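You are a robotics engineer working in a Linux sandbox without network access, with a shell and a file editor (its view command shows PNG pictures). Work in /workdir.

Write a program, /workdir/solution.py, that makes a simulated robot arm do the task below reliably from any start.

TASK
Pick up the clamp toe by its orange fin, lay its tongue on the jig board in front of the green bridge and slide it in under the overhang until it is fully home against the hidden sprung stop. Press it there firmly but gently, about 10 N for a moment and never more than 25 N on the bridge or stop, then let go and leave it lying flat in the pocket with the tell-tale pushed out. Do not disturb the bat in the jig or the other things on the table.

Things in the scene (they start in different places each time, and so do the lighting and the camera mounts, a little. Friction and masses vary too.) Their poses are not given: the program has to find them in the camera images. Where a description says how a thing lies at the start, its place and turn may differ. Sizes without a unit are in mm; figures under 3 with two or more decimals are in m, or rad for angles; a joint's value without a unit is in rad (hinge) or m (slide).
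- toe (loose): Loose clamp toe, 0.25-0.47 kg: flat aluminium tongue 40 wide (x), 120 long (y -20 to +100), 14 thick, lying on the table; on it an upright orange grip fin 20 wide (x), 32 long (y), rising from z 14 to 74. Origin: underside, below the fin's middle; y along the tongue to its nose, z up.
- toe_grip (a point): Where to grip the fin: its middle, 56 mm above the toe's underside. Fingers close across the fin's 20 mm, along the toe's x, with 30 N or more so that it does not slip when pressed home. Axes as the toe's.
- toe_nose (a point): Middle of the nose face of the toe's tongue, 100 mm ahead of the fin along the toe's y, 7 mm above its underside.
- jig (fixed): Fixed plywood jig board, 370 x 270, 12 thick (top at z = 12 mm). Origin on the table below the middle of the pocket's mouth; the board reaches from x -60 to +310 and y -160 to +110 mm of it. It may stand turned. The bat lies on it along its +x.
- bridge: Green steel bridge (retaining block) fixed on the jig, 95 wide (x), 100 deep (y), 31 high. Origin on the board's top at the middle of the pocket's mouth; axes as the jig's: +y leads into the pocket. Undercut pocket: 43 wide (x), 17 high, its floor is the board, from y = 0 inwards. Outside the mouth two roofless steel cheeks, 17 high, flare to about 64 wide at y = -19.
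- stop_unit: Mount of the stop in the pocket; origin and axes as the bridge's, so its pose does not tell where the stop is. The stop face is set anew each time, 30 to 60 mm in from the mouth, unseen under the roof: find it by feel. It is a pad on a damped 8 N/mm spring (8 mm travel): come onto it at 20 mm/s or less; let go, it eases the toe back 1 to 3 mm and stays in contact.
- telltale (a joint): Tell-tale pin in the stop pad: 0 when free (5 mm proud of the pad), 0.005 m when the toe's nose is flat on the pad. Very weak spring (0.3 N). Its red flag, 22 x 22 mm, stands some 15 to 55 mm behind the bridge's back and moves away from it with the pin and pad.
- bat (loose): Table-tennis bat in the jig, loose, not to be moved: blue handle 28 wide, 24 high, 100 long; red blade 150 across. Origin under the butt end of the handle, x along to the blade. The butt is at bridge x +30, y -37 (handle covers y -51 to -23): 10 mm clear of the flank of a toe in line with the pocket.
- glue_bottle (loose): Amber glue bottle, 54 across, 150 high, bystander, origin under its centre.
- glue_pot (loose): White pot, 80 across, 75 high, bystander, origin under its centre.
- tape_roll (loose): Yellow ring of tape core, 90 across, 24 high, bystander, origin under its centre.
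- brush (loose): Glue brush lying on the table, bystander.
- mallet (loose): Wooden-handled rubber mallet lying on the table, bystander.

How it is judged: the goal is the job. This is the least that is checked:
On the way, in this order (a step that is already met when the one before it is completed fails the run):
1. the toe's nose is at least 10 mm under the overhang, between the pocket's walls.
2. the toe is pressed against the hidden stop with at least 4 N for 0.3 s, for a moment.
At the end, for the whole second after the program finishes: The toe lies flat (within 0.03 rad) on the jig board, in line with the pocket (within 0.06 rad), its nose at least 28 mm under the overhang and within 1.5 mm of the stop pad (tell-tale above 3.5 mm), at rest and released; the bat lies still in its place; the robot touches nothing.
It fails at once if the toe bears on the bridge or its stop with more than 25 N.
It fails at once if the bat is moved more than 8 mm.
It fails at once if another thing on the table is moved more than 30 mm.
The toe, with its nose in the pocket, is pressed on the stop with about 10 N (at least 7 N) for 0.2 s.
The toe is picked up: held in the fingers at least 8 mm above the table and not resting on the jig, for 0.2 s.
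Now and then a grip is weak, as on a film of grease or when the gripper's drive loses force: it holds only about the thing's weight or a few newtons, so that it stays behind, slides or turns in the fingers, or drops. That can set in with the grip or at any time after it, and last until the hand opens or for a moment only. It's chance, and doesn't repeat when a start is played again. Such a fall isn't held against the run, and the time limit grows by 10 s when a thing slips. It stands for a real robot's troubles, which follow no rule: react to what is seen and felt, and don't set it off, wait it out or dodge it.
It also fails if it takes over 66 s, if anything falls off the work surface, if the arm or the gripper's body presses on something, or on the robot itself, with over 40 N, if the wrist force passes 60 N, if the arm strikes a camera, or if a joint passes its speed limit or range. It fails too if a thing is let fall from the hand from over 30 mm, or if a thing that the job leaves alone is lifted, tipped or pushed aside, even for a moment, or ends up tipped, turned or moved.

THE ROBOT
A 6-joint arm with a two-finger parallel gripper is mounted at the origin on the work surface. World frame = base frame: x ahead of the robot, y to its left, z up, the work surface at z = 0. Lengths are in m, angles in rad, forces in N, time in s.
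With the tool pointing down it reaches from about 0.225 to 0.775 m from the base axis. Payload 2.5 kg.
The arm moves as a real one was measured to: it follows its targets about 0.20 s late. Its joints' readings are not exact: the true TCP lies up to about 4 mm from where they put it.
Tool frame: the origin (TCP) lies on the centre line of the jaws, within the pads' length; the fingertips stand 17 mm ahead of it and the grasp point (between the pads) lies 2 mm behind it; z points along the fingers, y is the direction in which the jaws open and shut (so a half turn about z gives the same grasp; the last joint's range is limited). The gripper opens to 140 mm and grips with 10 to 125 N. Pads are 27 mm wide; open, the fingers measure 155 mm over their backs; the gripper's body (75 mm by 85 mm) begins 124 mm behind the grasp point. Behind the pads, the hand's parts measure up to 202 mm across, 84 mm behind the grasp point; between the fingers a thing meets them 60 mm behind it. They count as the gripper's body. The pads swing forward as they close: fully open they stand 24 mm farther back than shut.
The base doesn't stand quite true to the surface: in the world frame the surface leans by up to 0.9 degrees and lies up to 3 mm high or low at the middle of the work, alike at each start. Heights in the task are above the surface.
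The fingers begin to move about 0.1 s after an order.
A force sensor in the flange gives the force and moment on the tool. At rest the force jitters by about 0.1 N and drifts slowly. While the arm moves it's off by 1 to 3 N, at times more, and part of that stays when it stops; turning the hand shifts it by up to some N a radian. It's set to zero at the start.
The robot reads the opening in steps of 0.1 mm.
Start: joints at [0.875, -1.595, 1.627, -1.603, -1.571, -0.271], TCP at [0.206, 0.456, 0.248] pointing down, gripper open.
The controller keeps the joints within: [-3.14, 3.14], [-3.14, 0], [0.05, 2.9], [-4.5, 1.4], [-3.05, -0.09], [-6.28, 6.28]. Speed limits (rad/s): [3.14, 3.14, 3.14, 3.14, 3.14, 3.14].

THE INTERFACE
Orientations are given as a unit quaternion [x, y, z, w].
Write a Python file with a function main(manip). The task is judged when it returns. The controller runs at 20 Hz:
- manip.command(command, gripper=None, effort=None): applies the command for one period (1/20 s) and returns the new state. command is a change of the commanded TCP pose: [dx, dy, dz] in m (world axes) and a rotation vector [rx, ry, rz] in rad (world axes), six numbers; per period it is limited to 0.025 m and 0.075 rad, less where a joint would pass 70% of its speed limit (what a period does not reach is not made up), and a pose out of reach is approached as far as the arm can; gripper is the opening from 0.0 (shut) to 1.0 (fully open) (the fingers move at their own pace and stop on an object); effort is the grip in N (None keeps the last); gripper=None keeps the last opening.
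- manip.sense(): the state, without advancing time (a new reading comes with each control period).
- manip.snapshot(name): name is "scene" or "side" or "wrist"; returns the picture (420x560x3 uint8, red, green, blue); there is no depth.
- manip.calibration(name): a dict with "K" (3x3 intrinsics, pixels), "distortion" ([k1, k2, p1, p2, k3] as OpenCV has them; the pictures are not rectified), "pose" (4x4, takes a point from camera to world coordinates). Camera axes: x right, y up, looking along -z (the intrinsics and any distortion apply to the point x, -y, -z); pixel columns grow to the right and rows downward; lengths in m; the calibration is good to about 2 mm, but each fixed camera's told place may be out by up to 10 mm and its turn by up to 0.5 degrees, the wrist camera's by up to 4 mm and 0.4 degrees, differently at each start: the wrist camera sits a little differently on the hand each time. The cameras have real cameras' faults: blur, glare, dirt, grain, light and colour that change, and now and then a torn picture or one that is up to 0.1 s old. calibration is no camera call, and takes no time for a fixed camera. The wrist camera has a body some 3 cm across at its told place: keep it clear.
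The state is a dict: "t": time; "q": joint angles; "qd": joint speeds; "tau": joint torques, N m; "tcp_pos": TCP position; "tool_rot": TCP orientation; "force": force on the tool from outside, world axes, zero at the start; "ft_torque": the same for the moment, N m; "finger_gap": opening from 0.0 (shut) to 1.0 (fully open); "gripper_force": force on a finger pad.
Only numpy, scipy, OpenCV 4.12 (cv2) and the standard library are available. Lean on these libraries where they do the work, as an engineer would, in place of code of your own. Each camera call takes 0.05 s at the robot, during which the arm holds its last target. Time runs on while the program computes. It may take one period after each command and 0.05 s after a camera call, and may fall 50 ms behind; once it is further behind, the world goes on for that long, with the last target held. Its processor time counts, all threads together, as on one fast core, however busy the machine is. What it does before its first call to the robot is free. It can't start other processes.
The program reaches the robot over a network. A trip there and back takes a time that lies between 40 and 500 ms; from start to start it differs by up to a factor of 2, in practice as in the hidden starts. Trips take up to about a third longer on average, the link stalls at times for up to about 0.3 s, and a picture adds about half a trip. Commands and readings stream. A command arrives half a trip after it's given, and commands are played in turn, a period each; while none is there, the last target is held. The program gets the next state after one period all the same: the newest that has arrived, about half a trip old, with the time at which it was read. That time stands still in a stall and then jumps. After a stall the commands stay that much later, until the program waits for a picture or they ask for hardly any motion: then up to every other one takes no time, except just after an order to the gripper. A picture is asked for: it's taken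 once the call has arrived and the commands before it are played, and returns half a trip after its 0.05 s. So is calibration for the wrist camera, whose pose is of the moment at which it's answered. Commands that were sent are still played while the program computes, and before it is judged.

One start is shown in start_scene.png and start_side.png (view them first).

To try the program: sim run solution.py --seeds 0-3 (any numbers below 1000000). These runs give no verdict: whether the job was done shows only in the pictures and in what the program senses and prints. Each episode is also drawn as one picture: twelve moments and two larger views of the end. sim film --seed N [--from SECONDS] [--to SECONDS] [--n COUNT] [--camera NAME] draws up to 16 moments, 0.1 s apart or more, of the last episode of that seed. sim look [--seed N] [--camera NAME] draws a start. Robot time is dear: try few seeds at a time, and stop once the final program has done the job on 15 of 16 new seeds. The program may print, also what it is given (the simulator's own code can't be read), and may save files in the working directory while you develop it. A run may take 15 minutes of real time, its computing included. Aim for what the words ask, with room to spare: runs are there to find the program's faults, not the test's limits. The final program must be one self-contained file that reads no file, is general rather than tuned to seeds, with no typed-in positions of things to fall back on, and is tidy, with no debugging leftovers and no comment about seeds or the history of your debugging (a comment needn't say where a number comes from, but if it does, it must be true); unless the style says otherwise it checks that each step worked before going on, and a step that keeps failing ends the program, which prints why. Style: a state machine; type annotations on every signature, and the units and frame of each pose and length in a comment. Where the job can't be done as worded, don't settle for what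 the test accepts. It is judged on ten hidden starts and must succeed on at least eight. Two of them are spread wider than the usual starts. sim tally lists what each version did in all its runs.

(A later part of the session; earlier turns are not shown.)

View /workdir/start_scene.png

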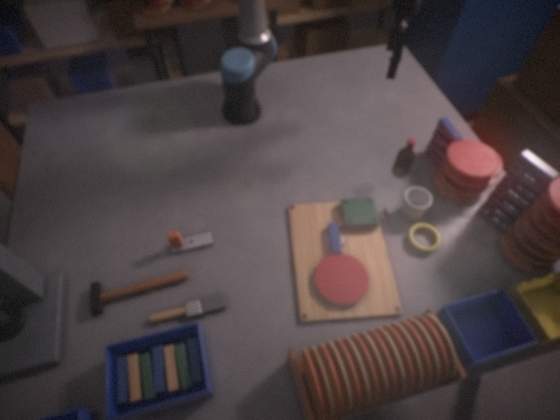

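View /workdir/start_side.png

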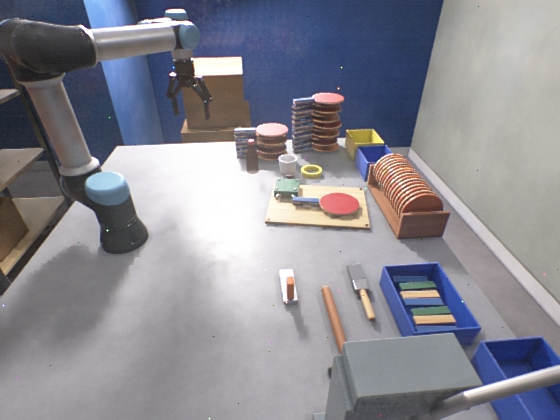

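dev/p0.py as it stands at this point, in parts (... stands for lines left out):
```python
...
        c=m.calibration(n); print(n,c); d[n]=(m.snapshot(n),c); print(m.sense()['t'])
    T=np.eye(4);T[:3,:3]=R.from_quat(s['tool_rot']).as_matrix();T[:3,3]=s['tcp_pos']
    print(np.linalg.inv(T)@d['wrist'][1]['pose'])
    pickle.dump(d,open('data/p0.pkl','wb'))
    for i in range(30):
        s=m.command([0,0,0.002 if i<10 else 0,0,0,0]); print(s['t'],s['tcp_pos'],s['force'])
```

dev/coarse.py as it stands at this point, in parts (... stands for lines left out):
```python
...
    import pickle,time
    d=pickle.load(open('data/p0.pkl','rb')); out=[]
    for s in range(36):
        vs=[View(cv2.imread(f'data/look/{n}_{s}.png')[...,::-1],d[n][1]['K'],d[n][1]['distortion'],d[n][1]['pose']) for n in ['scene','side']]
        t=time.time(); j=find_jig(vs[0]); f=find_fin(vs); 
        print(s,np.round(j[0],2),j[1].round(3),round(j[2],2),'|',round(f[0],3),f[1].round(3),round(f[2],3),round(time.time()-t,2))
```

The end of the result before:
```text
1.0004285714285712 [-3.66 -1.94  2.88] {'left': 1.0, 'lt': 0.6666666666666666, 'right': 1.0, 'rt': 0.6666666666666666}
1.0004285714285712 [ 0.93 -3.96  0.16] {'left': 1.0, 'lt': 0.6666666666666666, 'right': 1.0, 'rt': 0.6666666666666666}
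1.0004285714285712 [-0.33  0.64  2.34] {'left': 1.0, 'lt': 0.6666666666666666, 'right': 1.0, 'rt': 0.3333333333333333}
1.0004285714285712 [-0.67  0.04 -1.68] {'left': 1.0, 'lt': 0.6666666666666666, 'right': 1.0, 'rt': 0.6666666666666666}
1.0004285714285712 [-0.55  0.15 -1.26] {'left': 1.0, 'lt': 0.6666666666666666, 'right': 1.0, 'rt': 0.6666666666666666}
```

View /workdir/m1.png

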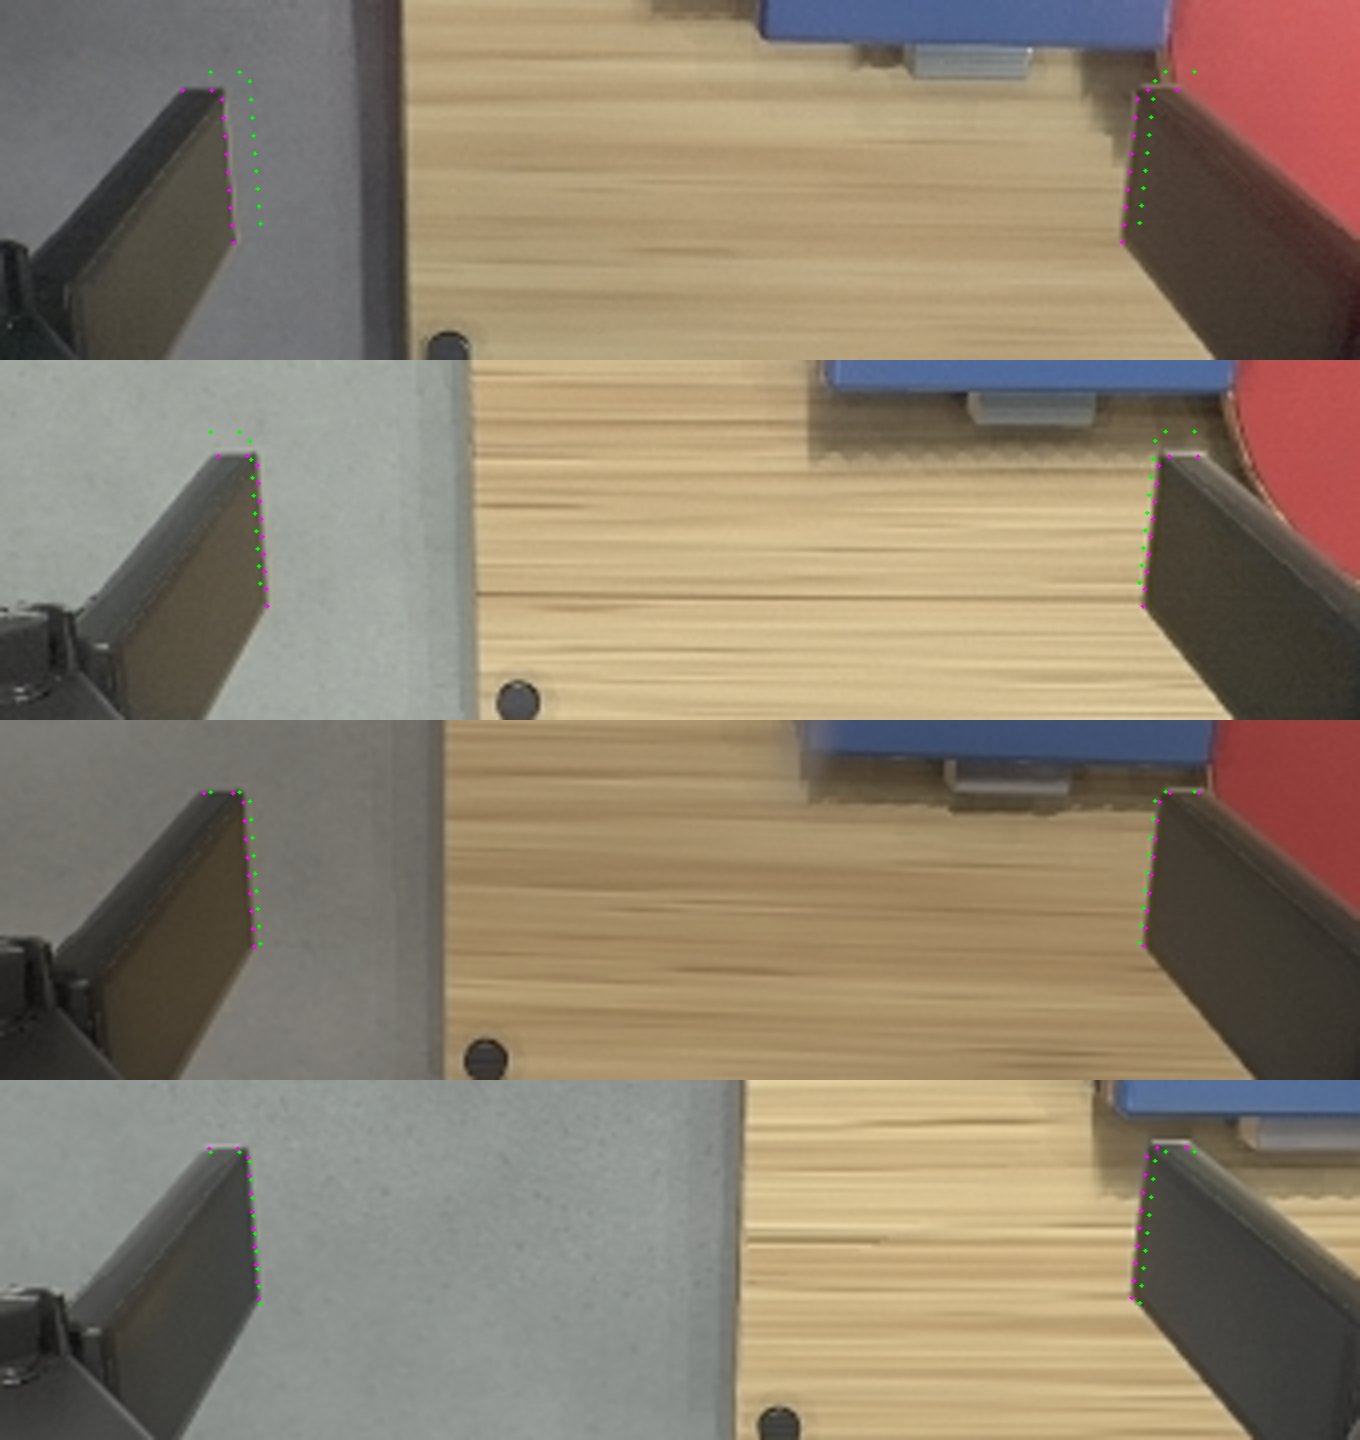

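```bash
cd /workdir; cat > solution.py <<'E'
"""Pick up the clamp toe, slide it under the bridge and press it on the hidden stop.

The fixed cameras tell roughly where the bridge and the toe are, the wrist camera measures them,
and the board's height and the stop are found by feel. `Job` is the state machine.

Units are m, rad, N and s unless a comment says otherwise. A pose is a 4x4 matrix. Frames:
  world   the robot's base, z up.
  hand    origin at the TCP, z up against the fingers, x across the jaws, y towards the wrist
          camera's side: the axes of a toe that is held as it should be.
  toe     origin on the underside below the fin, y to the nose, z up.
  bridge  origin on the board at the middle of the pocket's mouth, y into the pocket, z up.
"Depth" is how far the toe's nose is past the mouth (bridge y, m).
"""
from __future__ import annotations

from collections import Counter
from dataclasses import dataclass
from enum import Enum, auto
from typing import Any, Callable, Sequence

import cv2
import numpy as np
from scipy.optimize import least_squares
from scipy.spatial.transform import Rotation

Array = np.ndarray
Vector = Sequence[float] | Array

# The robot.
PERIOD = 0.05                       # s
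FULL_OPENING = 0.140                # m between the pads
REACH = (0.225, 0.775)              # m from the base axis
HAND_IN_TOOL = np.array([[0, 1, 0, 0], [1, 0, 0, 0], [0, 0, -1, 0], [0, 0, 0, 1.0]])

# The things.
BOARD_TOP = 0.012                   # m above the table
BOARD_CORNERS = np.array([[-0.060, -0.160], [0.310, 0.110]])    # m, bridge frame
ROOF_TOP = 0.028                    # m, bridge z of the green top face (the bolt heads stand on it)
BLADE_CENTRE = np.array([0.205, -0.037])    # m, bridge frame
NOSE = np.array([0.0, 0.100, 0.0])  # m, toe frame: middle of the nose's lower edge
FIN_WIDTH = 0.020                   # m
STOP_DEPTHS = (0.030, 0.060)        # m, bridge y

# How the job is done.
GRIP_HEIGHT = 0.054                 # m, toe z of the TCP: puts the grasp point at 56 mm
LOOK_HEIGHT = 0.145                 # m, world z of the TCP for a look from above
CARRY_HEIGHT = 0.052                # m, toe above the table: clears the mallet, bat and bridge
STANDOFF = -0.030                   # m, depth at which the toe is laid down, short of the cheeks
WIDE_OPENING = 0.064                # m, to come down round the fin
NARROW_OPENING = 0.044              # m, beside the bat
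FIRM_GRIP, SOFT_GRIP = 80.0, 10.0   # N
TOUCH_FORCE = 2.0                   # N, of the tongue on the board
PRESS_FORCE = 11.0                  # N, on the stop, with a little to spare for friction
RESTING_FORCE = 3.0                 # N, left on the stop when the fingers open
STOP_STIFFNESS = 7000.0             # N/m, a little above that of spring and arm together
MAX_VISITS = 6                      # of any one state

# Readings come late, so a feeling move never aims further than a "lead" beyond the last place
# known to be free; lead times stiffness then bounds the force, however slow the link is.
BOARD_LEAD = 0.0007                 # m
FREE_LEAD = 0.0035                  # m
CAREFUL_ZONES = (                   # from depth, to depth, lead (m)
    (-0.004, 0.003, 0.0009),                    # the mouth's steel edges
    (STOP_DEPTHS[0] - 0.003, np.inf, 0.0017),   # the sprung stop
)


class Failure(Exception):
    """The job cannot be finished; the message says why."""


# ------------------------------------------------------------------------------------ geometry


def pose_of(position: Vector, yaw: float = 0.0) -> Array:
    """Level pose at `position` (m), turned by `yaw` (rad) about z."""
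    cos, sin = np.cos(yaw), np.sin(yaw)
    pose = np.eye(4)
    pose[:2, :2] = [[cos, -sin], [sin, cos]]
    pose[:3, 3] = position
    return pose


def nudged(pose: Array, change: Vector) -> Array:
    """`pose` moved in its own axes by [x, y, z] (m) and a rotation vector (rad)."""
    step = pose_of(change[:3])
    step[:3, :3] = Rotation.from_rotvec(change[3:]).as_matrix()
    return pose @ step


def apply(pose: Array, points: Array) -> Array:
    """Points (m) given in the frame `pose`, expressed in that frame's parent."""
    return points @ pose[:3, :3].T + pose[:3, 3]


def relative(frame: Array, pose: Array) -> Array:
    """`pose` expressed in `frame`; both are given in the same parent."""
    return np.linalg.inv(frame) @ pose


def yaw_of(pose: Array) -> float:
    """Heading (rad) of the pose's x axis about its parent's z."""
    return float(np.arctan2(pose[1, 0], pose[0, 0]))


def pitch_of(pose: Array) -> float:
    """Rise (rad) of the pose's y axis above its parent's xy plane."""
    return float(np.arcsin(pose[2, 1]))


def levelled(pose: Array) -> Array:
    """`pose` without its tilt."""
    return pose_of(pose[:3, 3], yaw_of(pose))


def at_height(pose: Array, height: float) -> Array:
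    """Level pose above or below `pose`, at z = `height` (m) of its parent."""
    return pose_of([*pose[:2, 3], height], yaw_of(pose))


def grid(xs: Vector, ys: Vector, zs: Vector) -> Array:
    """All combinations of the coordinates, as an array len(xs) x len(ys) x len(zs) x 3."""
    return np.stack(np.meshgrid(xs, ys, zs, indexing="ij"), -1)


# -------------------------------------------------------------------------------------- vision


@dataclass
class View:
    """A picture with its calibration; `pose` takes camera points to the world (m)."""

    image: Array
    matrix: Array
    distortion: Array
    pose: Array

    def project(self, points: Array) -> Array:
        """Pixels [column, row] of world points (m), for arrays of any leading shape."""
        cam = (points - self.pose[:3, 3]) @ self.pose[:3, :3]
        depth = np.maximum(-cam[..., 2], 1e-3)
        x, y = cam[..., 0] / depth, -cam[..., 1] / depth
        k1, k2, p1, p2, k3 = self.distortion
        r2 = np.minimum(x * x + y * y, 1.5)     # the lens model folds back outside the picture
        radial = 1 + r2 * (k1 + r2 * (k2 + r2 * k3))
        u = x * radial + 2 * p1 * x * y + p2 * (r2 + 2 * x * x)
        v = y * radial + p1 * (r2 + 2 * y * y) + 2 * p2 * x * y
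        return np.stack([u, v], -1) * np.diag(self.matrix)[:2] + self.matrix[:2, 2]

    def on_plane(self, pixels: Array, height: float) -> Array:
        """World points (m) where the rays of `pixels` (n x 2) meet world z = `height` (m)."""
        flat = cv2.undistortPoints(pixels.astype(np.float64).reshape(-1, 1, 2),
                                   self.matrix, self.distortion)[:, 0]
        rays = np.c_[flat[:, 0], -flat[:, 1], -np.ones(len(flat))] @ self.pose[:3, :3].T
        eye = self.pose[:3, 3]
        return eye + rays * ((height - eye[2]) / rays[:, 2:])

    def colour(self, blur: float) -> Array:
        """The picture, blurred (sigma in pixels) and scaled so that the grey table is about 1."""
        image = cv2.GaussianBlur(self.image.astype(np.float32), (0, 0), blur)
        middle = image[40:315:5, 60:500:5].reshape(-1, 3) + 1
        saturation = np.ptp(middle, axis=1) / middle.max(1)
        return image / np.median(middle[saturation <= np.quantile(saturation, 0.7)], axis=0)

    def chroma(self) -> tuple[Array, Array]:
        """Log ratios of red to green and of green to blue."""
        red, green, blue = cv2.split(np.log(self.colour(1.1) + 0.15))
        return red - green, green - blue


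def sample(image: Array, pixels: Array) -> Array:
    """Bilinear lookup of a 2-D array of pixels [column, row]; zero outside the picture."""
    return cv2.remap(image, pixels.astype(np.float32), None, cv2.INTER_LINEAR)


def find_jig(view: View) -> tuple[float, Array]:
    """Score (0 to 1) and rough world pose (m) of the bridge, from it and the bat's red blade."""
    cell = 0.005    # m, of the plan of the table
    xs, ys = np.arange(0.0, 1.0, cell), np.arange(-0.8, 0.8, cell)

    def plan(strength: Array, height: float, radius: float) -> Array:
        """Mean `strength` over discs of `radius` (m) that lie at world z = `height` (m)."""
        flat = sample(np.clip(strength, 0, 1), view.project(grid(xs, ys, [height])[:, :, 0]))
        size = 2 * round(radius / cell) + 1
        disc = cv2.getStructuringElement(cv2.MORPH_ELLIPSE, (size, size))
        return cv2.filter2D(flat, -1, disc / disc.sum())

    red_green, green_blue = view.chroma()
    green = plan(np.minimum(-red_green, green_blue + 0.2) / 0.2, BOARD_TOP + ROOF_TOP, 0.045)
    red = plan((red_green - np.abs(green_blue)) / 0.3, 2 * BOARD_TOP, 0.075)
    middle = np.array([0.0, 0.050])     # m, bridge frame
    best = (0.0, np.eye(4))
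    for yaw in np.arange(-np.pi, np.pi, 0.03):
        turn = pose_of([0, 0, 0], yaw)[:2, :2]
        rows, columns = turn @ (BLADE_CENTRE - middle) / cell
        blade = cv2.warpAffine(red, np.array([[1, 0, -columns], [0, 1, -rows]]), red.shape[::-1])
        _, score, _, (column, row) = cv2.minMaxLoc(cv2.blur(green * blade, (3, 3)))
        if score > best[0]:
            best = (score, pose_of([*([xs[row], ys[column]] - turn @ middle), BOARD_TOP], yaw))
    return best


def orange_spots(view: View) -> list[tuple[float, Array]]:
    """Strength and world place (m) of each fin-sized orange patch in reach, strongest first."""
    red_green, green_blue = view.chroma()
    orange = np.minimum(red_green, 3 * green_blue + 0.05)
    spots: list[tuple[float, Array]] = []
    for level in (0.15, 0.25, 0.4):
        contours, _ = cv2.findContours((orange > level).astype(np.uint8), cv2.RETR_EXTERNAL,
                                       cv2.CHAIN_APPROX_NONE)
        for contour in (c for c in contours if 12 < len(c) < 400):
            rim = view.on_plane(contour, 0.055)
            sides = cv2.minAreaRect(rim[:, :2].astype(np.float32))[1]
            place = rim.mean(0)
            x, y, width, height = cv2.boundingRect(contour)
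            peak = float(orange[y:y + height, x:x + width].max())
            if (min(sides) > 0.014 and max(sides) < 0.125 and peak > 1.3 * level
                    and REACH[0] < np.hypot(*place[:2]) < REACH[1]):
                spots = [spot for spot in spots if np.linalg.norm(spot[1] - place) > 0.03] + [(peak, place)]
    return sorted(spots, key=lambda spot: -spot[0])


def find_fins(first: View, second: View) -> list[Array]:
    """Likely world places (m) of the fin, best first; those seen by both cameras lead."""
    ones, others = orange_spots(first), orange_spots(second)
    both = [(1 + a + b - 10 * np.linalg.norm(p - q), (p + q) / 2)
            for a, p in ones for b, q in others if np.linalg.norm(p - q) < 0.045]
    return [place for _, place in sorted(both + ones + others, key=lambda spot: -spot[0])]


def flag_place(view: View, bridge: Array) -> float | None:
    """Bridge y (m) of the tell-tale's red flag, if it shows; `bridge` is a world pose."""
    ys = np.arange(0.108, 0.180, 0.00025)
    patch = apply(bridge, grid(np.linspace(-0.007, 0.007, 15), ys, [ROOF_TOP])[:, :, 0])
    red, green, blue = np.moveaxis(sample(view.colour(0.7), view.project(patch)).mean(0), -1, 0)
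    redness = red - green - np.abs(green - blue)
    if redness.max() < 0.15:
        return None
    found = np.flatnonzero(redness > redness.max() / 2)
    return float(ys[found].mean()) if np.ptp(ys[found]) < 0.015 else None


@dataclass
class Outline:
    """Points along a thing's edges (m, its own frame), with unit tangents and edge names."""

    points: Array
    tangents: Array
    names: Array
    by_green: bool      # its edges are sought in green minus red rather than in all colours

    def part(self, keep: Array) -> Outline:
        """The outline at the points where `keep` is true."""
        return Outline(self.points[keep], self.tangents[keep], self.names[keep], self.by_green)

    def channels(self, view: View, blur: float) -> Array:
        """The three-channel picture in which this outline's edges show best."""
        colour = view.colour(blur)
        return cv2.merge([colour[..., 1] - colour[..., 0]] * 3) if self.by_green else colour

    def in_picture(self, view: View, poses: Array) -> tuple[Array, Array]:
        """Pixels of the points and the edges' unit normals there, for world poses (... x 4 x 4)."""
        turn = np.swapaxes(poses[..., :3, :3], -1, -2)
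        points = self.points @ turn + poses[..., None, :3, 3]
        pixels = view.project(points)
        along = view.project(points + 0.001 * self.tangents @ turn) - pixels
        along /= np.linalg.norm(along, axis=-1, keepdims=True) + 1e-9
        return pixels, along[..., ::-1] * [1, -1]


def outline(edges: dict[str, Array | list[Vector]], by_green: bool = False) -> Outline:
    """Outline with a point about every 2.5 mm along polylines whose corners are given in mm."""
    points, tangents, names = [], [], []
    for name, corners in edges.items():
        corners = np.array(corners, float) / 1000
        for start, span in zip(corners, np.diff(corners, axis=0)):
            count = int(np.ceil(np.linalg.norm(span) / 0.0025))
            points += [start + span * (k + 0.5) / count for k in range(count)]
            tangents += [span / np.linalg.norm(span)] * count
            names += [name] * count
    return Outline(np.array(points), np.array(tangents), np.array(names), by_green)


# Edges as the wrist camera sees them from above (mm, each in its thing's own frame).
TOE_OUTLINE = outline({
    "left": [(-19.5, 20, 14), (-19.5, 97, 14)],
    "right": [(19.5, 20, 14), (19.5, 97, 14)],
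    "nose": [(-17, 99.5, 14), (17, 99.5, 14)],
    "hole": [(5 * np.cos(a), 40 + 5 * np.sin(a), 14) for a in np.linspace(0, 2 * np.pi, 17)],
    "fin left": [(-10, -13, 73), (-10, 13, 73)],
    "fin right": [(10, -13, 73), (10, 13, 73)],
    "fin back": [(-7, -16, 73), (7, -16, 73)],
})
HELD_TOE_OUTLINE = TOE_OUTLINE.part(~np.isin(TOE_OUTLINE.names, ["fin left", "fin right"]))
BRIDGE_OUTLINE = outline({
    "left": [(-47.5, 3, 28), (-47.5, 97, 28)],
    "right": [(47.5, 3, 28), (47.5, 97, 28)],
    "front": [(-44, 0, 28), (44, 0, 28)],
    "back": [(-44, 100, 28), (44, 100, 28)],
}, by_green=True)
OPEN_FINGERTIPS = outline({     # hand frame
    "left": [(-70, -12, 7), (-70, 12, 7)],
    "right": [(70, -12, 7), (70, 12, 7)],
    "left end": [(-76.5, 13.5, 7), (-71, 13.5, 7)],
    "right end": [(71, 13.5, 7), (76.5, 13.5, 7)],
})


def search_outline(view: View, shape: Outline, poses: Sequence[Array], shifts: Array) -> Array:
    """Of the world `poses`, each moved by each of `shifts` (world, m), the one best backed by edges."""
    image = shape.channels(view, 1.3)
    dx = cv2.Sobel(image, cv2.CV_32F, 1, 0, scale=1 / 8)
    dy = cv2.Sobel(image, cv2.CV_32F, 0, 1, scale=1 / 8)
    tensor = np.dstack([(dx * dx).sum(2), (dx * dy).sum(2), (dy * dy).sum(2)])
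    poses, shifts = np.array(poses), shifts.reshape(-1, 3)
    pixels, normals = shape.in_picture(view, poses)
    # Over short shifts the pixels move linearly.
    slopes = np.stack([(shape.in_picture(view, pose_of(0.01 * axis) @ poses)[0] - pixels) / 0.01
                       for axis in np.eye(3)], axis=1)
    scores = []
    for at, normal, slope in zip(pixels, normals, slopes):
        xx, xy, yy = np.moveaxis(sample(tensor, at + np.tensordot(shifts, slope, 1)), -1, 0)
        nx, ny = normal.T.astype(np.float32)
        across = xx * nx * nx + 2 * xy * nx * ny + yy * ny * ny
        scores.append(((2 * across - xx - yy) / (xx + yy + 0.04 ** 2)).mean(1))
    pose, shift = np.unravel_index(np.argmax(scores), (len(poses), len(shifts)))
    return pose_of(shifts[shift]) @ poses[pose]


def fit_outline(view: View, shape: Outline, guess: Array, doubt: Vector) -> Array | None:
    """World pose (m) that snaps an outline to nearby edges, or None if too few edges back it.

    `doubt` is that in the world pose `guess`, in its own axes: x, y, z (m), then turns (rad).
    """
    pixels = view.project(apply(guess, shape.points))
    shape = shape.part(np.all((pixels > 6) & (pixels < np.array(view.image.shape[1::-1]) - 7), axis=1))
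    if len(shape.points) < 15:
        return None
    image = shape.channels(view, 0.7)
    change = np.zeros(6)    # in units of `doubt`
    for radius in (4.0, 2.5, 2.0, 1.5):     # pixels
        pixels, normals = shape.in_picture(view, nudged(guess, change * doubt))
        offsets = np.arange(-radius - 1, radius + 1.01, 0.125)
        strips = pixels[:, None] + offsets[:, None] * normals[:, None]
        along = normals[:, None, ::-1] * [1, -1]
        profiles = np.mean([sample(image, strips + side * along) for side in (-1, 0, 1)], axis=0)
        contrast = np.linalg.norm(profiles[:, 16:] - profiles[:, :-16], axis=2)
        offsets = offsets[8:-8]
        peaks = (contrast * np.exp(-0.5 * (offsets / (2 * radius)) ** 2)).argmax(1)
        found = pixels + offsets[peaks, None] * normals
        strength = contrast[np.arange(len(peaks)), peaks] * (np.abs(offsets[peaks]) < radius)

        def misses(trial: Array) -> Array:
            """Pixels from the outline to the edges found."""
            return ((view.project(apply(nudged(guess, trial * doubt), shape.points)) - found) * normals).sum(1)

        def residuals(trial: Array) -> Array:
            """Misses, with weak and stray edges played down, and the pull back to the guess."""
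            miss = misses(trial)
            return np.r_[np.clip(strength / 0.2, 0, 1) * miss / (1 + (miss / 0.7) ** 2) ** 0.3, trial]

        change = least_squares(residuals, change, method="lm", xtol=1e-3, ftol=1e-3).x
    backed = (np.abs(misses(change)) < 1.0) & (strength > 0.08)
    support = np.mean([backed[shape.names == name].mean() for name in np.unique(shape.names)])
    return nudged(guess, change * doubt) if support > 0.65 else None


# --------------------------------------------------------------------------------------- robot


class Arm:
    """The robot, driven by world poses of the hand, which always points down."""

    def __init__(self, manip: Any) -> None:
        self.manip = manip
        self.state: dict[str, Any] = manip.sense()
        self.target = self.hand             # world pose last commanded
        self.lens = manip.calibration("wrist")
        self.mount = relative(self.hand, self.lens["pose"])     # wrist camera, hand frame

    @property
    def hand(self) -> Array:
        """World pose (m) of the hand at the newest reading."""
        tool = pose_of(self.state["tcp_pos"])
        tool[:3, :3] = Rotation.from_quat(self.state["tool_rot"]).as_matrix()
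        return tool @ HAND_IN_TOOL

    @property
    def force(self) -> Array:
        """Outside force (N) on the hand, in the hand's axes."""
        return self.state["force"] @ self.target[:3, :3]

    @property
    def gap(self) -> float:
        """Opening (m) between the pads."""
        return self.state["finger_gap"] * FULL_OPENING

    def holds_fin(self) -> bool:
        """Whether the pads stand a fin's width apart."""
        return abs(self.gap - FIN_WIDTH) < 0.005

    def step(self, target: Array, opening: float | None = None, effort: float | None = None) -> None:
        """Spend one period aiming at the world pose `target`; `opening` in m, `effort` in N."""
        turn = Rotation.from_matrix(target[:3, :3] @ self.target[:3, :3].T).as_rotvec()
        gripper = None if opening is None else opening / FULL_OPENING
        self.state = self.manip.command(np.r_[target[:3, 3] - self.target[:3, 3], turn], gripper, effort)
        self.target = target

    def hold(self, seconds: float) -> Array:
        """Stand still; returns the mean force (N, hand axes) meanwhile."""
        forces = []
        for _ in range(round(seconds / PERIOD)):
            self.step(self.target)
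            forces.append(self.force)
        return np.mean(forces, axis=0)

    def wait_for(self, condition: Callable[[], bool], seconds: float) -> bool:
        """Stand still until `condition` holds, for `seconds` at most; returns whether it does."""
        for _ in range(round(seconds / PERIOD)):
            if condition():
                return True
            self.step(self.target)
        return condition()

    def move(self, goal: Array, speed: float, via: Vector | None = None,
             opening: float | None = None, abort: Callable[[], bool] | None = None) -> bool:
        """Go to the level world pose `goal` at a mean `speed` (m/s), bending towards `via` (world, m).

        Returns False if `abort` cut the move short.
        """
        start, end = self.target[:3, 3], goal[:3, 3]
        via = (start + end) / 2 if via is None else np.array(via)
        yaw, turn = yaw_of(self.target), yaw_of(relative(self.target, goal))
        length = np.linalg.norm(via - start) + np.linalg.norm(end - via)
        seconds = max(length / speed, abs(turn) / 0.85, 2 * np.sqrt(length), PERIOD)
        for phase in np.linspace(0, np.pi, int(seconds / PERIOD) + 2)[1:]:
            if abort is not None and abort():
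                return False
            s = (1 - np.cos(phase)) / 2
            place = (1 - s) ** 2 * start + 2 * s * (1 - s) * via + s ** 2 * end
            self.step(pose_of(place, yaw + s * turn), opening)
        return True

    def settle(self) -> None:
        """Wait until the hand has reached its target and stands still."""
        def arrived() -> bool:
            error = np.linalg.norm(self.state["tcp_pos"] - self.target[:3, 3])
            return error < 0.0006 and np.abs(self.state["qd"]).max() < 0.006

        if not self.wait_for(arrived, 1.5) and np.linalg.norm(relative(self.target, self.hand)[:3, 3]) > 0.005:
            self.target = self.hand     # the controller did not follow all the way

    def open(self, opening: float) -> None:
        """Open the fingers to `opening` (m) and wait until they are clear of the fin."""
        self.step(self.target, opening)
        if not self.wait_for(lambda: self.gap > FIN_WIDTH + 0.012, 2.5):
            raise Failure("the fingers do not open")

    def close(self) -> bool:
        """Close softly, so that the fin finds its place, then grip firmly; True if the fin is held."""
        self.step(self.target, 0.0, 2 * SOFT_GRIP)
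        self.wait_for(lambda: self.gap < FIN_WIDTH + 0.003, 2.5)
        self.step(self.target, 0.0, FIRM_GRIP)
        self.wait_for(lambda: self.state["gripper_force"] > 0.8 * FIRM_GRIP, 0.8)
        return self.holds_fin()

    def look(self) -> View:
        """Wrist picture, taken once the hand stands still."""
        self.settle()
        image = self.manip.snapshot("wrist")
        self.state = self.manip.sense()
        return View(image, self.lens["K"], self.lens["distortion"], self.hand @ self.mount)

    def fixed_view(self, name: str) -> View:
        """Picture from a fixed camera."""
        lens = self.manip.calibration(name)
        return View(self.manip.snapshot(name), lens["K"], lens["distortion"], lens["pose"])


class Slide:
    """Moves the held toe along the pocket, lightly on the board and yielding to the walls."""

    def __init__(self, arm: Arm, depth: float, zero: Array) -> None:
        """`depth` (m) is the nose's at present, `zero` the force (N, hand axes) felt out of contact."""
        self.arm = arm
        self.mouth = arm.target @ pose_of([0, -depth, 0])   # world pose of the hand at depth 0
        self.aim = np.array([0.0, depth, 0.0])              # m, hand's target in the frame `mouth`
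        self.zero = zero.copy()
        self.trail: list[tuple[float, float]] = []          # depth (m) and force along y (N)

    @property
    def depth(self) -> float:
        """Depth (m) at the newest reading, if the toe has kept its place in the fingers."""
        return float(relative(self.mouth, self.arm.hand)[1, 3])

    @property
    def push(self) -> float:
        """Force (N) against the nose, beyond the drag of sliding."""
        return float(self.zero[1] - self.arm.force[1])

    def step(self, depth: float) -> None:
        """Spend one period aiming at `depth` (m), giving way sideways and in height."""
        side, _, up = self.arm.force - self.zero
        self.aim[0] += PERIOD * 1e-4 * np.clip(side - np.clip(side, -2.0, 2.0), -8, 8)
        self.aim[2] += PERIOD * 4e-5 * np.clip(up - TOUCH_FORCE, -8, 8)
        self.aim[1] = depth
        self.arm.step(self.mouth @ pose_of(self.aim))

    def advance(self) -> None:
        """One period forwards, as fast as the leads allow; the drag is re-measured on the way."""
        depth = self.depth
        self.trail.append((depth, self.arm.force[1]))
        behind = [force for at, force in self.trail if 0.002 < depth - at < 0.008]
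        if len(behind) > 4:
            self.zero[1] = np.median(behind)
        limits = [max(start, depth + lead) for start, end, lead in CAREFUL_ZONES if depth < end]
        self.step(max(self.aim[1], min(*limits, depth + FREE_LEAD, self.aim[1] + 0.012 * PERIOD)))

    def dwell(self, seconds: float) -> float:
        """Stay at this depth for `seconds` of fresh readings; returns the mean push (N) meanwhile."""
        end, pushes = self.arm.state["t"] + seconds, []
        while self.arm.state["t"] < end:
            self.step(self.aim[1])
            pushes.append(self.push)
        return float(np.mean(pushes))

    def press(self, force: float) -> bool:
        """Step until the push is near `force` (N); False if it does not answer the steps."""
        for _ in range(5):
            self.dwell(0.55)
            error = force - self.dwell(0.15)
            if abs(error) < 1.3:
                return True
            self.step(self.aim[1] + min(error, force) / STOP_STIFFNESS)
        return False


# ----------------------------------------------------------------------------------------- job


class State(Enum):
    """Steps of the job; SET_DOWN, REGRIP and SEEK_TOE also recover from a slip."""

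    CALIBRATE = auto()
    MEASURE_BRIDGE = auto()
    SEEK_TOE = auto()
    MEASURE_TOE = auto()
    GRASP = auto()
    LIFT = auto()
    CARRY = auto()
    LAY_DOWN = auto()
    SLIDE_IN = auto()
    PRESS = auto()
    RELEASE = auto()
    VERIFY = auto()
    SET_DOWN = auto()
    LET_GO = auto()
    REGRIP = auto()
    DONE = auto()


class Job:
    """The state machine: each state's method checks its own result and returns the next state."""

    bridge: Array           # world pose
    toe: Array              # world pose where the toe last lay, or is about to be laid
    grip: Array             # toe's pose in the hand frame, as last seen
    fins: list[Array]       # world places (m) where the fin may be, best first
    flag: float | None      # m, bridge y of the tell-tale's flag before it is pushed
    slide: Slide

    def __init__(self, manip: Any) -> None:
        self.arm = Arm(manip)
        self.fins = []
        self.trouble = "no reason noted"

    def run(self) -> None:
        """Step through the states until the job is done or one of them keeps failing."""
        state, visits = State.CALIBRATE, Counter[State]()
        while state is not State.DONE:
            visits[state] += 1
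            if visits[state] > MAX_VISITS:
                raise Failure(f"{state.name} was tried {MAX_VISITS} times; last trouble: {self.trouble}")
            state = getattr(self, state.name.lower())()

    def retry(self, state: State, trouble: str) -> State:
        """Report `trouble` and go on with `state`."""
        print(f"{self.arm.state['t']:.1f} s: {trouble}")
        self.trouble = trouble
        return state

    # Measurements.

    def depth_of(self, toe: Array) -> float:
        """Depth (m) of a toe at the world pose `toe`."""
        return float(apply(relative(self.bridge, toe), NOSE)[1])

    def in_pocket(self, toe: Array) -> bool:
        """Whether a toe at the world pose `toe` has its nose at or under the overhang."""
        x, y, z = apply(relative(self.bridge, toe), NOSE)
        return abs(x) < 0.008 and y > -0.003 and z < 0.010

    def exposed(self, shape: Outline, toe: Array) -> Outline:
        """The part of a toe's outline that the roof does not hide, at the world pose `toe`."""
        x, y, z = apply(relative(self.bridge, toe), shape.points).T
        return shape.part((np.abs(x) > 0.050) | (y < -0.008) | (y > 0.105) | (z > ROOF_TOP))

    def see_lying_toe(self, view: View, fin: Array) -> Array | None:
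        """World pose of a toe that lies with its fin near `fin` (world, m), on table or board."""
        place = apply(np.linalg.inv(self.bridge), fin)[:2]
        on_board = np.all((BOARD_CORNERS[0] < place) & (place < BOARD_CORNERS[1]))
        floor = self.bridge[2, 3] - (0.0 if on_board else BOARD_TOP)
        centre = view.on_plane(view.project(fin[None]), floor + 0.060)[0]
        centre[2] = floor
        steps = np.arange(-0.008, 0.0081, 0.002)
        shifts = grid(steps, steps, [0.0])
        lined_up = pose_of(centre, yaw_of(self.bridge))
        if self.in_pocket(lined_up):
            shape, yaws = self.exposed(TOE_OUTLINE, lined_up), np.arange(-0.08, 0.09, 0.02)
        else:
            shape, yaws = TOE_OUTLINE, np.arange(-np.pi, np.pi, 0.04)
        guess = search_outline(view, shape, [lined_up @ pose_of([0, 0, 0], yaw) for yaw in yaws], shifts)
        return fit_outline(view, self.exposed(TOE_OUTLINE, guess), guess, [0.005, 0.005, 0.004, 0.03, 0.01, 0.05])

    def see_held_toe(self, view: View) -> Array | None:
        """Toe's pose in the hand frame, wherever between the pads it has slid or swung."""
        hand = self.arm.hand
        shape = self.exposed(HELD_TOE_OUTLINE, hand @ self.grip)
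        doubt = [0.002, 0.004, 0.004, 0.03, 0.002, 0.01]
        toe = fit_outline(view, shape, hand @ self.grip, doubt)
        if toe is None:
            swung = [nudged(hand, [0, 0, 0, pitch, 0, 0]) @ pose_of([0, 0, -GRIP_HEIGHT])
                     for pitch in np.arange(-0.9, 0.15, 0.035)]
            shifts = grid([0.0], np.arange(-0.016, 0.013, 0.0015), np.arange(-0.030, 0.005, 0.003))
            toe = fit_outline(view, shape, search_outline(view, shape, swung, shifts @ hand[:3, :3].T), doubt)
        return None if toe is None else relative(hand, toe)

    def check_grip(self) -> View | None:
        """A wrist picture if the toe still sits in the hand as it did, else None; updates `grip`."""
        for _ in range(2):
            if not self.arm.holds_fin():
                return None
            view = self.arm.look()
            seen = self.see_held_toe(view)
            if seen is not None:
                slip, self.grip = relative(self.grip, seen), seen
                kept = np.linalg.norm(apply(slip, NOSE)[:2] - NOSE[:2]) < 0.0015 and abs(slip[2, 3]) < 0.005
                return view if kept and abs(pitch_of(seen)) < 0.04 else None
        return None

    def see_mouth(self, view: View) -> bool:
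        """Correct the bridge's place from a picture of its front part; True if that is in view."""
        front = BRIDGE_OUTLINE.part(np.abs(BRIDGE_OUTLINE.points[:, 0]) > 0.025)
        seen = fit_outline(view, front, self.bridge, [0.002, 0.0005, 0.001, 1e-4, 1e-4, 0.0005])
        if seen is not None:
            self.bridge = levelled(seen)
        return seen is not None

    # Places for the hand.

    def overview(self) -> Array:
        """World pose of the hand from which the wrist camera sees bridge and flag."""
        return at_height(self.bridge @ pose_of([0, 0.005, 0]), LOOK_HEIGHT)

    def hand_for(self, depth: float, height: float) -> Array:
        """World pose of the hand that has the held toe in line at `depth`, `height` (m) above the board."""
        hand = self.bridge @ pose_of([0, depth, height], -yaw_of(self.grip))
        return hand @ pose_of(-apply(self.grip, NOSE))

    def look_from_above(self, hand: Array) -> View:
        """Travel high to the world pose `hand` with the fingers open and take a wrist picture."""
        here = self.arm.target
        if here[2, 3] < LOOK_HEIGHT - 0.02:
            self.arm.move(at_height(here, LOOK_HEIGHT - 0.02), 0.2)
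        top = max(self.arm.target[2, 3], hand[2, 3])
        via = [*hand[:2, 3], top] if top > hand[2, 3] else None
        self.arm.move(hand, 0.33, via, FULL_OPENING)
        return self.arm.look()

    # States.

    def calibrate(self) -> State:
        """Correct the wrist camera's mount by the open fingertips, and find the jig roughly."""
        view, hand = self.arm.look(), self.arm.hand
        steps = np.arange(-0.008, 0.0081, 0.001)
        guess = search_outline(view, OPEN_FINGERTIPS, [hand], grid(steps, steps, [-0.003, 0.0, 0.003]))
        tips = fit_outline(view, OPEN_FINGERTIPS, guess, [0.005, 0.005, 0.005, 1e-4, 1e-4, 0.004])
        if tips is None:
            return self.retry(State.CALIBRATE, "the wrist camera does not show the fingertips")
        self.arm.mount = relative(tips, view.pose)
        scene, side = self.arm.fixed_view("scene"), self.arm.fixed_view("side")
        score, self.bridge = find_jig(scene)
        if score < 0.25:
            score, self.bridge = find_jig(side)
        if score < 0.25:
            return self.retry(State.CALIBRATE, "the fixed cameras do not show the jig")
        self.fins = find_fins(scene, side)
        return State.MEASURE_BRIDGE

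    def measure_bridge(self) -> State:
        """Measure the bridge and the free tell-tale's flag from above."""
        view = self.look_from_above(self.overview())
        steps = np.arange(-0.030, 0.0301, 0.002)
        turned = [self.bridge @ pose_of([0, 0.05, 0], yaw) @ pose_of([0, -0.05, 0])
                  for yaw in np.arange(-0.18, 0.181, 0.03)]
        guess = search_outline(view, BRIDGE_OUTLINE, turned, grid(steps, steps, [0.0]))
        seen = fit_outline(view, BRIDGE_OUTLINE, guess, [0.005, 0.005, 0.006, 1e-4, 1e-4, 0.05])
        if seen is None:
            self.bridge = self.bridge @ pose_of([0, -0.004, 0])     # a new viewpoint moves any glare
            return self.retry(State.MEASURE_BRIDGE, "the wrist camera does not show the bridge")
        self.bridge = levelled(seen)
        self.flag = flag_place(view, self.bridge)
        return State.MEASURE_TOE

    def seek_toe(self) -> State:
        """Look for the fin afresh with the fixed cameras."""
        self.fins = find_fins(self.arm.fixed_view("scene"), self.arm.fixed_view("side"))
        return State.MEASURE_TOE

    def measure_toe(self) -> State:
        """Measure the lying toe from above the likeliest place."""
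        if not self.fins:
            return self.retry(State.SEEK_TOE, "no orange fin is in sight")
        place = self.fins.pop(0)
        view = self.look_from_above(pose_of([*place[:2], LOOK_HEIGHT], yaw_of(self.arm.target)))
        spots = sorted((fin for _, fin in orange_spots(view)), key=lambda fin: np.linalg.norm(fin - place))
        for fin in spots[:3]:
            toe = self.see_lying_toe(view, fin)
            if toe is not None:
                self.toe, self.fins = toe, []
                return State.REGRIP if self.in_pocket(toe) else State.GRASP
        return self.retry(State.MEASURE_TOE, "the wrist camera does not show the toe")

    def take_fin(self, hand: Array, opening: float) -> Array | None:
        """Come down to the world pose `hand` with the fingers `opening` (m) apart and grip the fin.

        Returns the force (N, hand axes) felt just before the grip, or None if no toe is held.
        """
        above = hand @ pose_of([0, 0, 0.050])
        self.arm.move(above, 0.2, opening=opening)
        self.arm.wait_for(lambda: self.arm.gap < opening + 0.02, 1.5)
        self.arm.move(hand, 0.08)
        self.arm.settle()
        zero = self.arm.hold(0.1)
        if not self.arm.close():
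            return None
        self.grip = pose_of([0, relative(hand, self.toe)[1, 3], -GRIP_HEIGHT])
        seen = self.see_held_toe(self.arm.look())
        if seen is None:
            return None
        self.grip = seen
        return zero

    def grasp(self) -> State:
        """Grip the fin of the toe where it lies."""
        hand = pose_of(apply(self.toe, np.array([0, 0, GRIP_HEIGHT])), yaw_of(self.toe))
        if self.take_fin(hand, WIDE_OPENING) is None:
            return self.retry(State.LET_GO, "the fingers did not close on the fin")
        return State.LIFT

    def lift(self) -> State:
        """Lift the toe and see that it came along."""
        height = self.bridge[2, 3] - BOARD_TOP + CARRY_HEIGHT + GRIP_HEIGHT
        self.arm.move(at_height(self.arm.target, height), 0.07)
        if self.check_grip() is None:
            return self.retry(State.SET_DOWN, "the toe slipped as it was lifted")
        return State.CARRY

    def carry(self) -> State:
        """Bring the toe in line with the pocket, above the place where it is to be laid."""
        goal = at_height(self.hand_for(STANDOFF, 0.0), self.arm.target[2, 3])
        run_up = min(0.1, np.linalg.norm(relative(goal, self.arm.target)[:3, 3]) / 2)   # keeps it off the bat
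        via = apply(goal, np.array([0, -run_up, 0]))
        if not self.arm.move(goal, 0.18, via, abort=lambda: not self.arm.holds_fin()):
            return self.retry(State.LET_GO, "the toe fell on the way")
        self.toe = self.bridge @ pose_of([0, STANDOFF - NOSE[1], 0])
        view = self.check_grip()
        if view is None:
            return self.retry(State.SET_DOWN, "the toe slipped on the way")
        self.see_mouth(view)
        return State.LAY_DOWN

    def lay_down(self) -> State:
        """Lower the tongue until it touches the board, then check how it lines up."""
        arm = self.arm
        start = self.hand_for(STANDOFF, 0.005)
        arm.move(start, 0.06)
        arm.settle()
        zero = arm.hold(0.2)
        while arm.force[2] - zero[2] < TOUCH_FORCE + 0.5:
            if start[2, 3] - arm.target[2, 3] > 0.014 or not arm.holds_fin():
                return self.retry(State.LET_GO, "the board was not felt under the toe")
            arm.step(at_height(start, max(arm.hand[2, 3] - BOARD_LEAD, arm.target[2, 3] - 0.003 * PERIOD)))
        arm.step(at_height(start, arm.hand[2, 3]))
        view = self.check_grip()
        if view is None:
            return self.retry(State.LET_GO, "the toe slipped as it was laid down")
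        if not self.see_mouth(view):
            print("the mouth is not clear in the close picture; going by the one from above")
        arm.move(at_height(self.hand_for(STANDOFF, 0.0), arm.target[2, 3]), 0.005)
        self.slide = Slide(arm, STANDOFF, zero)
        return State.SLIDE_IN

    def slide_in(self) -> State:
        """Slide the tongue into the pocket until the stop is felt."""
        slide = self.slide
        while True:
            slide.advance()
            if not self.arm.holds_fin() or slide.depth > STOP_DEPTHS[1] + 0.006:
                return self.retry(State.LET_GO, "the hand went on without the toe meeting the stop")
            if slide.depth > STOP_DEPTHS[0] - 0.004:
                if slide.push > 3.0:
                    return State.PRESS
            elif slide.push > 6.0:
                self.arm.move(slide.mouth @ pose_of([slide.aim[0], STANDOFF, slide.aim[2]]), 0.025)
                return self.retry(State.LET_GO, "the toe caught short of the stop")

    def press(self) -> State:
        """Press the toe on the stop for a moment."""
        if self.slide.press(PRESS_FORCE):
            push = self.slide.dwell(0.6)
            if push > PRESS_FORCE - 2.0:
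                print(f"pressed on the stop with {push:.1f} N, {1000 * self.slide.depth:.0f} mm in")
                return State.RELEASE
        if self.check_grip() is None:
            return self.retry(State.LET_GO, "the fin slid in the fingers when pressed")
        return self.retry(State.SLIDE_IN, "what was felt was not the stop")

    def release(self) -> State:
        """Ease off, so that the spring does not kick the toe back, and open the fingers."""
        slide = self.slide
        slide.step(slide.aim[1] - (slide.push - RESTING_FORCE) / STOP_STIFFNESS)
        slide.dwell(0.5)
        self.arm.open(NARROW_OPENING)
        return State.VERIFY

    def verify(self) -> State:
        """See from above that the toe lies in the pocket and the tell-tale is pushed out."""
        fin = apply(self.arm.target @ self.grip, np.array([0, 0, 0.060]))
        view = self.look_from_above(self.overview())
        flag = flag_place(view, self.bridge)
        if flag is None or self.flag is None:
            toe = self.see_lying_toe(view, fin)
            home = toe is not None and self.depth_of(toe) > self.slide.depth - 0.004
            seen = "its flag does not show, so only the toe's depth was checked"
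        else:
            home = flag - self.flag > 0.004
            seen = f"its flag has moved out by {1000 * (flag - self.flag):.1f} mm"
        if not home:
            self.fins = [fin]
            return self.retry(State.MEASURE_TOE, f"the tell-tale is not right out: {seen}")
        print(f"the toe is home against the tell-tale: {seen}")
        return State.DONE

    def set_down(self) -> State:
        """Lower a toe that has slipped onto the place `toe`, nose first, so that it comes to lie flat."""
        arm = self.arm
        if arm.holds_fin():
            flat = levelled(self.toe)
            nose = apply(self.grip, NOSE)       # hand frame
            first = flat @ pose_of(NOSE - nose + [0, 0, 0.006])
            arm.move(at_height(first, min(first[2, 3], arm.target[2, 3])), 0.08)
            arm.step(arm.target, effort=SOFT_GRIP)      # lets the fin swing and slide back
            arm.hold(0.2)
            zero = arm.force[2]
            last = flat @ pose_of([0, 0, max(GRIP_HEIGHT, np.linalg.norm(self.grip[1:3, 3]))])
            arm.move(last, 0.025, abort=lambda: arm.force[2] - zero > 10.0)
        return State.LET_GO

    def let_go(self) -> State:
        """Open the fingers, to look for the toe below them."""
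        self.fins = [self.arm.hand[:3, 3]]
        self.arm.open(NARROW_OPENING)
        return State.MEASURE_TOE

    def regrip(self) -> State:
        """Take hold of a toe that lies in the pocket, on the pocket's own line, to push on."""
        depth = self.depth_of(self.toe)
        zero = self.take_fin(self.bridge @ pose_of([0, depth - NOSE[1], GRIP_HEIGHT]), NARROW_OPENING)
        if zero is None:
            return self.retry(State.LET_GO, "the fingers did not close on the fin")
        self.slide = Slide(self.arm, self.depth_of(self.arm.target @ self.grip), zero - [0, 0, TOUCH_FORCE])
        return State.SLIDE_IN


def main(manip: Any) -> None:
    """Do the job, or say why it could not be done."""
    try:
        Job(manip).run()
    except Failure as failure:
        print(f"giving up: {failure}")
E
cat > dev/harness.py <<'E'

# ---------------- dev harness
import pickle, os, traceback
np.set_printoptions(precision=2,suppress=True,linewidth=200)
_LOG=dict(states=[],pics=[],ev=[],fits=[]); _CUR=['']
INJECT=globals().get('INJECT')
class _M:
    def __init__(s,m): s.m=m; s.n=0; s.g=None
    def sense(s): return s.m.sense()
    def calibration(s,n): return s.m.calibration(n)
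    def snapshot(s,n): return s.m.snapshot(n)
    def command(s,c,g=None,e=None):
        if INJECT: c,g,e=INJECT(s,c,g,e)
        st=s.m.command(c,g,e); _LOG['states'].append((_CUR[0],np.array(c),g,e,st)); return st
_fit=fit_outline
def fit_outline(view,shape,guess,doubt):
    r=_fit(view,shape,guess,doubt); _LOG['fits'].append((_CUR[0],len(_LOG['pics'])-1,shape.points,guess,r,np.array(doubt),shape.names)); return r
def _wrapv(n):
    f=getattr(Arm,n)
    def g(self,*a):
        v=f(self,*a); _LOG['pics'].append((_CUR[0],a,v.image,v.matrix,v.distortion,v.pose,self.hand,self.state['t'])); return v
    setattr(Arm,n,g)
_wrapv('look'); _wrapv('fixed_view')
def _wrap(n):
    f=getattr(Job,n)
    def g(self):
        _CUR[0]=n; r=f(self); x=''
        if n=='measure_bridge': x=f'{self.bridge[:3,3]*1000} {yaw_of(self.bridge):.4f} flag {self.flag}'
        if n=='measure_toe' and hasattr(self,'toe'): x=f'{self.toe[:3,3]*1000} {yaw_of(self.toe):.4f} p {pitch_of(self.toe):.3f}'
        if n in('grasp','lift','carry','lay_down','regrip') and hasattr(self,'grip'): x=f'grip {self.grip[:3,3]*1000} nose {apply(self.grip,NOSE)*1000} y {yaw_of(self.grip):.4f} p {pitch_of(self.grip):.3f}'
        if n in('carry','lay_down'): x+=f' br {self.bridge[:3,3]*1000} h {(self.arm.target[2,3]-self.hand_for(0,0)[2,3])*1000:.1f}'
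        if n in('slide_in','press'): x=f'aim {self.slide.aim*1000} depth {self.slide.depth*1000:.1f} push {self.slide.push:.1f}'
        print(f"  [{self.arm.state['t']:.1f}] {n} {x}"); _LOG['ev'].append((n,self.arm.state['t'],self.bridge.copy() if hasattr(self,'bridge') else None)); return r
    setattr(Job,n,g)
for _s in State:
    if hasattr(Job,_s.name.lower()): _wrap(_s.name.lower())
_main=main
def main(manip):
    try: _main(_M(manip))
    finally:
        import time; fn=f'data/r_{len([x for x in os.listdir("data") if x.startswith("r_")])}.pkl'; pickle.dump(_LOG,open(fn,'wb')); print(fn)
E
cat > dev/tc.py <<'E'
import sys; sys.path.insert(0,'.')
from solution import *
import pickle,time
d=pickle.load(open('data/p0.pkl','rb'))
for s in range(36):
    vs=[View(cv2.imread(f'data/look/{n}_{s}.png')[...,::-1],d[n][1]['K'],d[n][1]['distortion'],d[n][1]['pose']) for n in ['scene','side']]
    t=time.time(); j=find_jig(vs[0]); j2=find_jig(vs[1]); f=find_fins(*vs)
    print(s,round(j[0],2),j[1][:2,3].round(3),round(yaw_of(j[1]),2),round(j2[0],2),j2[1][:2,3].round(3),'|',len(f),*[x[:2].round(3) for x in f[:4]])
E
python3 dev/tc.py
```

```text
0 0.88 [0.509 0.186] -0.23 0.27 [0.519 0.176] | 7 [ 0.485 -0.16 ] [0.512 0.538] [ 0.485 -0.147] [-0.587  0.472]
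1 0.96 [0.542 0.087] 0.25 0.89 [0.552 0.068] | 8 [ 0.51  -0.482] [-0.719 -0.152] [ 0.514 -0.478] [0.513 0.483]
2 0.86 [0.445 0.201] -0.2 0.06 [0.34  0.503] | 4 [ 0.448 -0.368] [ 0.442 -0.347] [0.395 0.435] [ 0.455 -0.389]
3 0.94 [0.397 0.165] 0.04 0.16 [0.435 0.115] | 7 [0.499 0.488] [ 0.459 -0.284] [ 0.486 -0.331] [-0.583  0.468]
4 0.92 [0.51  0.176] -0.2 0.22 [0.532 0.182] | 8 [ 0.448 -0.43 ] [ 0.452 -0.432] [-0.231 -0.119] [0.279 0.715]
5 0.96 [0.489 0.05 ] -0.11 0.21 [0.507 0.   ] | 9 [ 0.36  -0.302] [ 0.393 -0.359] [0.644 0.424] [-0.614  0.29 ]
6 0.88 [0.512 0.08 ] -0.05 0.88 [0.531 0.055] | 8 [ 0.477 -0.388] [ 0.474 -0.394] [ 0.481 -0.382] [-0.442  0.146]
7 0.97 [0.389 0.24 ] -0.11 0.05 [ 0.96  -0.272] | 14 [ 0.46  -0.431] [ 0.449 -0.424] [ 0.639 -0.349] [0.626 0.047]
8 0.93 [0.491 0.155] 0.13 0.25 [0.486 0.081] | 3 [ 0.368 -0.333] [0.525 0.44 ] [ 0.351 -0.384]
9 0.95 [0.451 0.18 ] 0.13 0.25 [0.453 0.17 ] | 8 [ 0.4   -0.315] [ 0.402 -0.308] [0.38  0.401] [ 0.398 -0.321]
10 0.96 [0.471 0.036] -0.17 0.19 [0.507 0.027] | 5 [ 0.382 -0.352] [0.596 0.406] [-0.517  0.354] [-0.63   0.239]
11 0.96 [0.492 0.212] -0.26 0.07 [0.396 0.566] | 9 [ 0.464 -0.31 ] [ 0.454 -0.298] [-0.701 -0.054] [0.406 0.507]
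12 0.93 [0.46  0.256] -0.2 0.91 [0.441 0.205] | 3 [0.557 0.436] [ 0.55  -0.283] [ 0.568 -0.324]
13 0.96 [0.563 0.141] -0.14 0.52 [0.548 0.091] | 6 [ 0.559 -0.203] [-0.61   0.264] [ 0.546 -0.25 ] [ 0.599 -0.017]
14 0.95 [0.438 0.021] 0.16 0.78 [ 0.467 -0.013] | 15 [ 0.372 -0.288] [0.641 0.011] [ 0.357 -0.276] [ 0.387 -0.301]
15 0.98 [0.47  0.051] -0.2 0.6 [0.466 0.021] | 7 [ 0.41  -0.325] [0.546 0.532] [ 0.412 -0.315] [ 0.408 -0.335]
16 0.75 [0.522 0.07 ] -0.05 0.89 [0.562 0.075] | 9 [ 0.45  -0.245] [ 0.442 -0.254] [0.531 0.539] [-0.706 -0.069]
17 0.92 [0.487 0.1  ] -0.05 0.52 [0.485 0.1  ] | 8 [ 0.488 -0.478] [-0.682 -0.108] [ 0.496 -0.48 ] [ 0.479 -0.476]
18 0.97 [0.479 0.071] -0.23 0.07 [0.439 0.466] | 7 [ 0.466 -0.273] [-0.69  -0.051] [ 0.465 -0.257] [ 0.467 -0.289]
19 0.92 [0.524 0.186] -0.23 0.27 [0.542 0.122] | 10 [ 0.386 -0.366] [ 0.381 -0.348] [0.642 0.398] [ 0.707 -0.066]
20 0.94 [0.518 0.135] 0.07 0.17 [0.575 0.1  ] | 17 [ 0.493 -0.392] [ 0.485 -0.385] [0.471 0.607] [0.52  0.544]
21 0.56 [0.413 0.146] -0.14 0.32 [0.443 0.111] | 8 [ 0.464 -0.238] [0.52  0.463] [ 0.467 -0.253] [ 0.46  -0.224]
22 0.52 [0.402 0.15 ] 0.04 0.77 [0.418 0.051] | 6 [0.656 0.409] [ 0.326 -0.283] [ 0.345 -0.361] [-0.568  0.498]
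23 0.93 [0.579 0.106] -0.23 0.61 [0.581 0.096] | 8 [ 0.546 -0.28 ] [ 0.536 -0.266] [ 0.556 -0.293] [ 0.021 -0.756]
24 0.94 [0.415 0.2  ] 0.01 0.32 [0.43 0.21] | 6 [-0.72  -0.079] [ 0.452 -0.169] [-0.686  0.027] [0.625 0.456]
25 0.97 [0.538 0.156] -0.14 0.78 [0.514 0.125] | 9 [ 0.506 -0.298] [ 0.505 -0.282] [ 0.508 -0.315] [-0.697 -0.162]
26 0.97 [ 0.515 -0.02 ] 0.1 0.06 [0.974 0.68 ] | 7 [-0.693 -0.07 ] [-0.703 -0.229] [ 0.442 -0.405] [0.457 0.472]
27 0.94 [0.548 0.186] -0.14 0.46 [0.532 0.14 ] | 7 [-0.676 -0.017] [0.554 0.473] [ 0.438 -0.151] [-0.314  0.018]
28 0.97 [0.559 0.146] -0.23 0.39 [0.557 0.142] | 9 [ 0.498 -0.189] [-0.684 -0.097] [ 0.499 -0.187] [0.478 0.455]
29 0.53 [0.451 0.061] -0.17 0.16 [0.779 0.345] | 2 [ 0.399 -0.319] [-0.675 -0.012]
30 0.95 [0.473 0.025] 0.07 0.82 [ 0.45  -0.025] | 7 [-0.698 -0.109] [ 0.47 -0.32] [-0.575  0.416] [0.52  0.415]
31 0.96 [0.555 0.125] 0.01 0.05 [0.79  0.408] | 8 [ 0.56  -0.451] [-0.699 -0.107] [ 0.572 -0.434] [-0.579  0.426]
32 0.96 [0.501 0.125] -0.08 0.44 [0.551 0.06 ] | 6 [ 0.547 -0.437] [ 0.556 -0.458] [ 0.539 -0.416] [0.628 0.445]
33 0.91 [0.553 0.191] -0.14 0.45 [0.588 0.181] | 3 [-0.71  -0.073] [ 0.488 -0.261] [0.43  0.438]
34 0.9 [0.395 0.105] 0.1 0.59 [0.465 0.12 ] | 19 [ 0.47  -0.246] [ 0.452 -0.251] [0.508 0.574] [0.539 0.538]
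35 0.94 [0.407 0.122] 0.25 0.05 [0.445 0.192] | 6 [ 0.432 -0.227] [-0.711 -0.107] [ 0.435 -0.22 ] [0.365 0.457]
```

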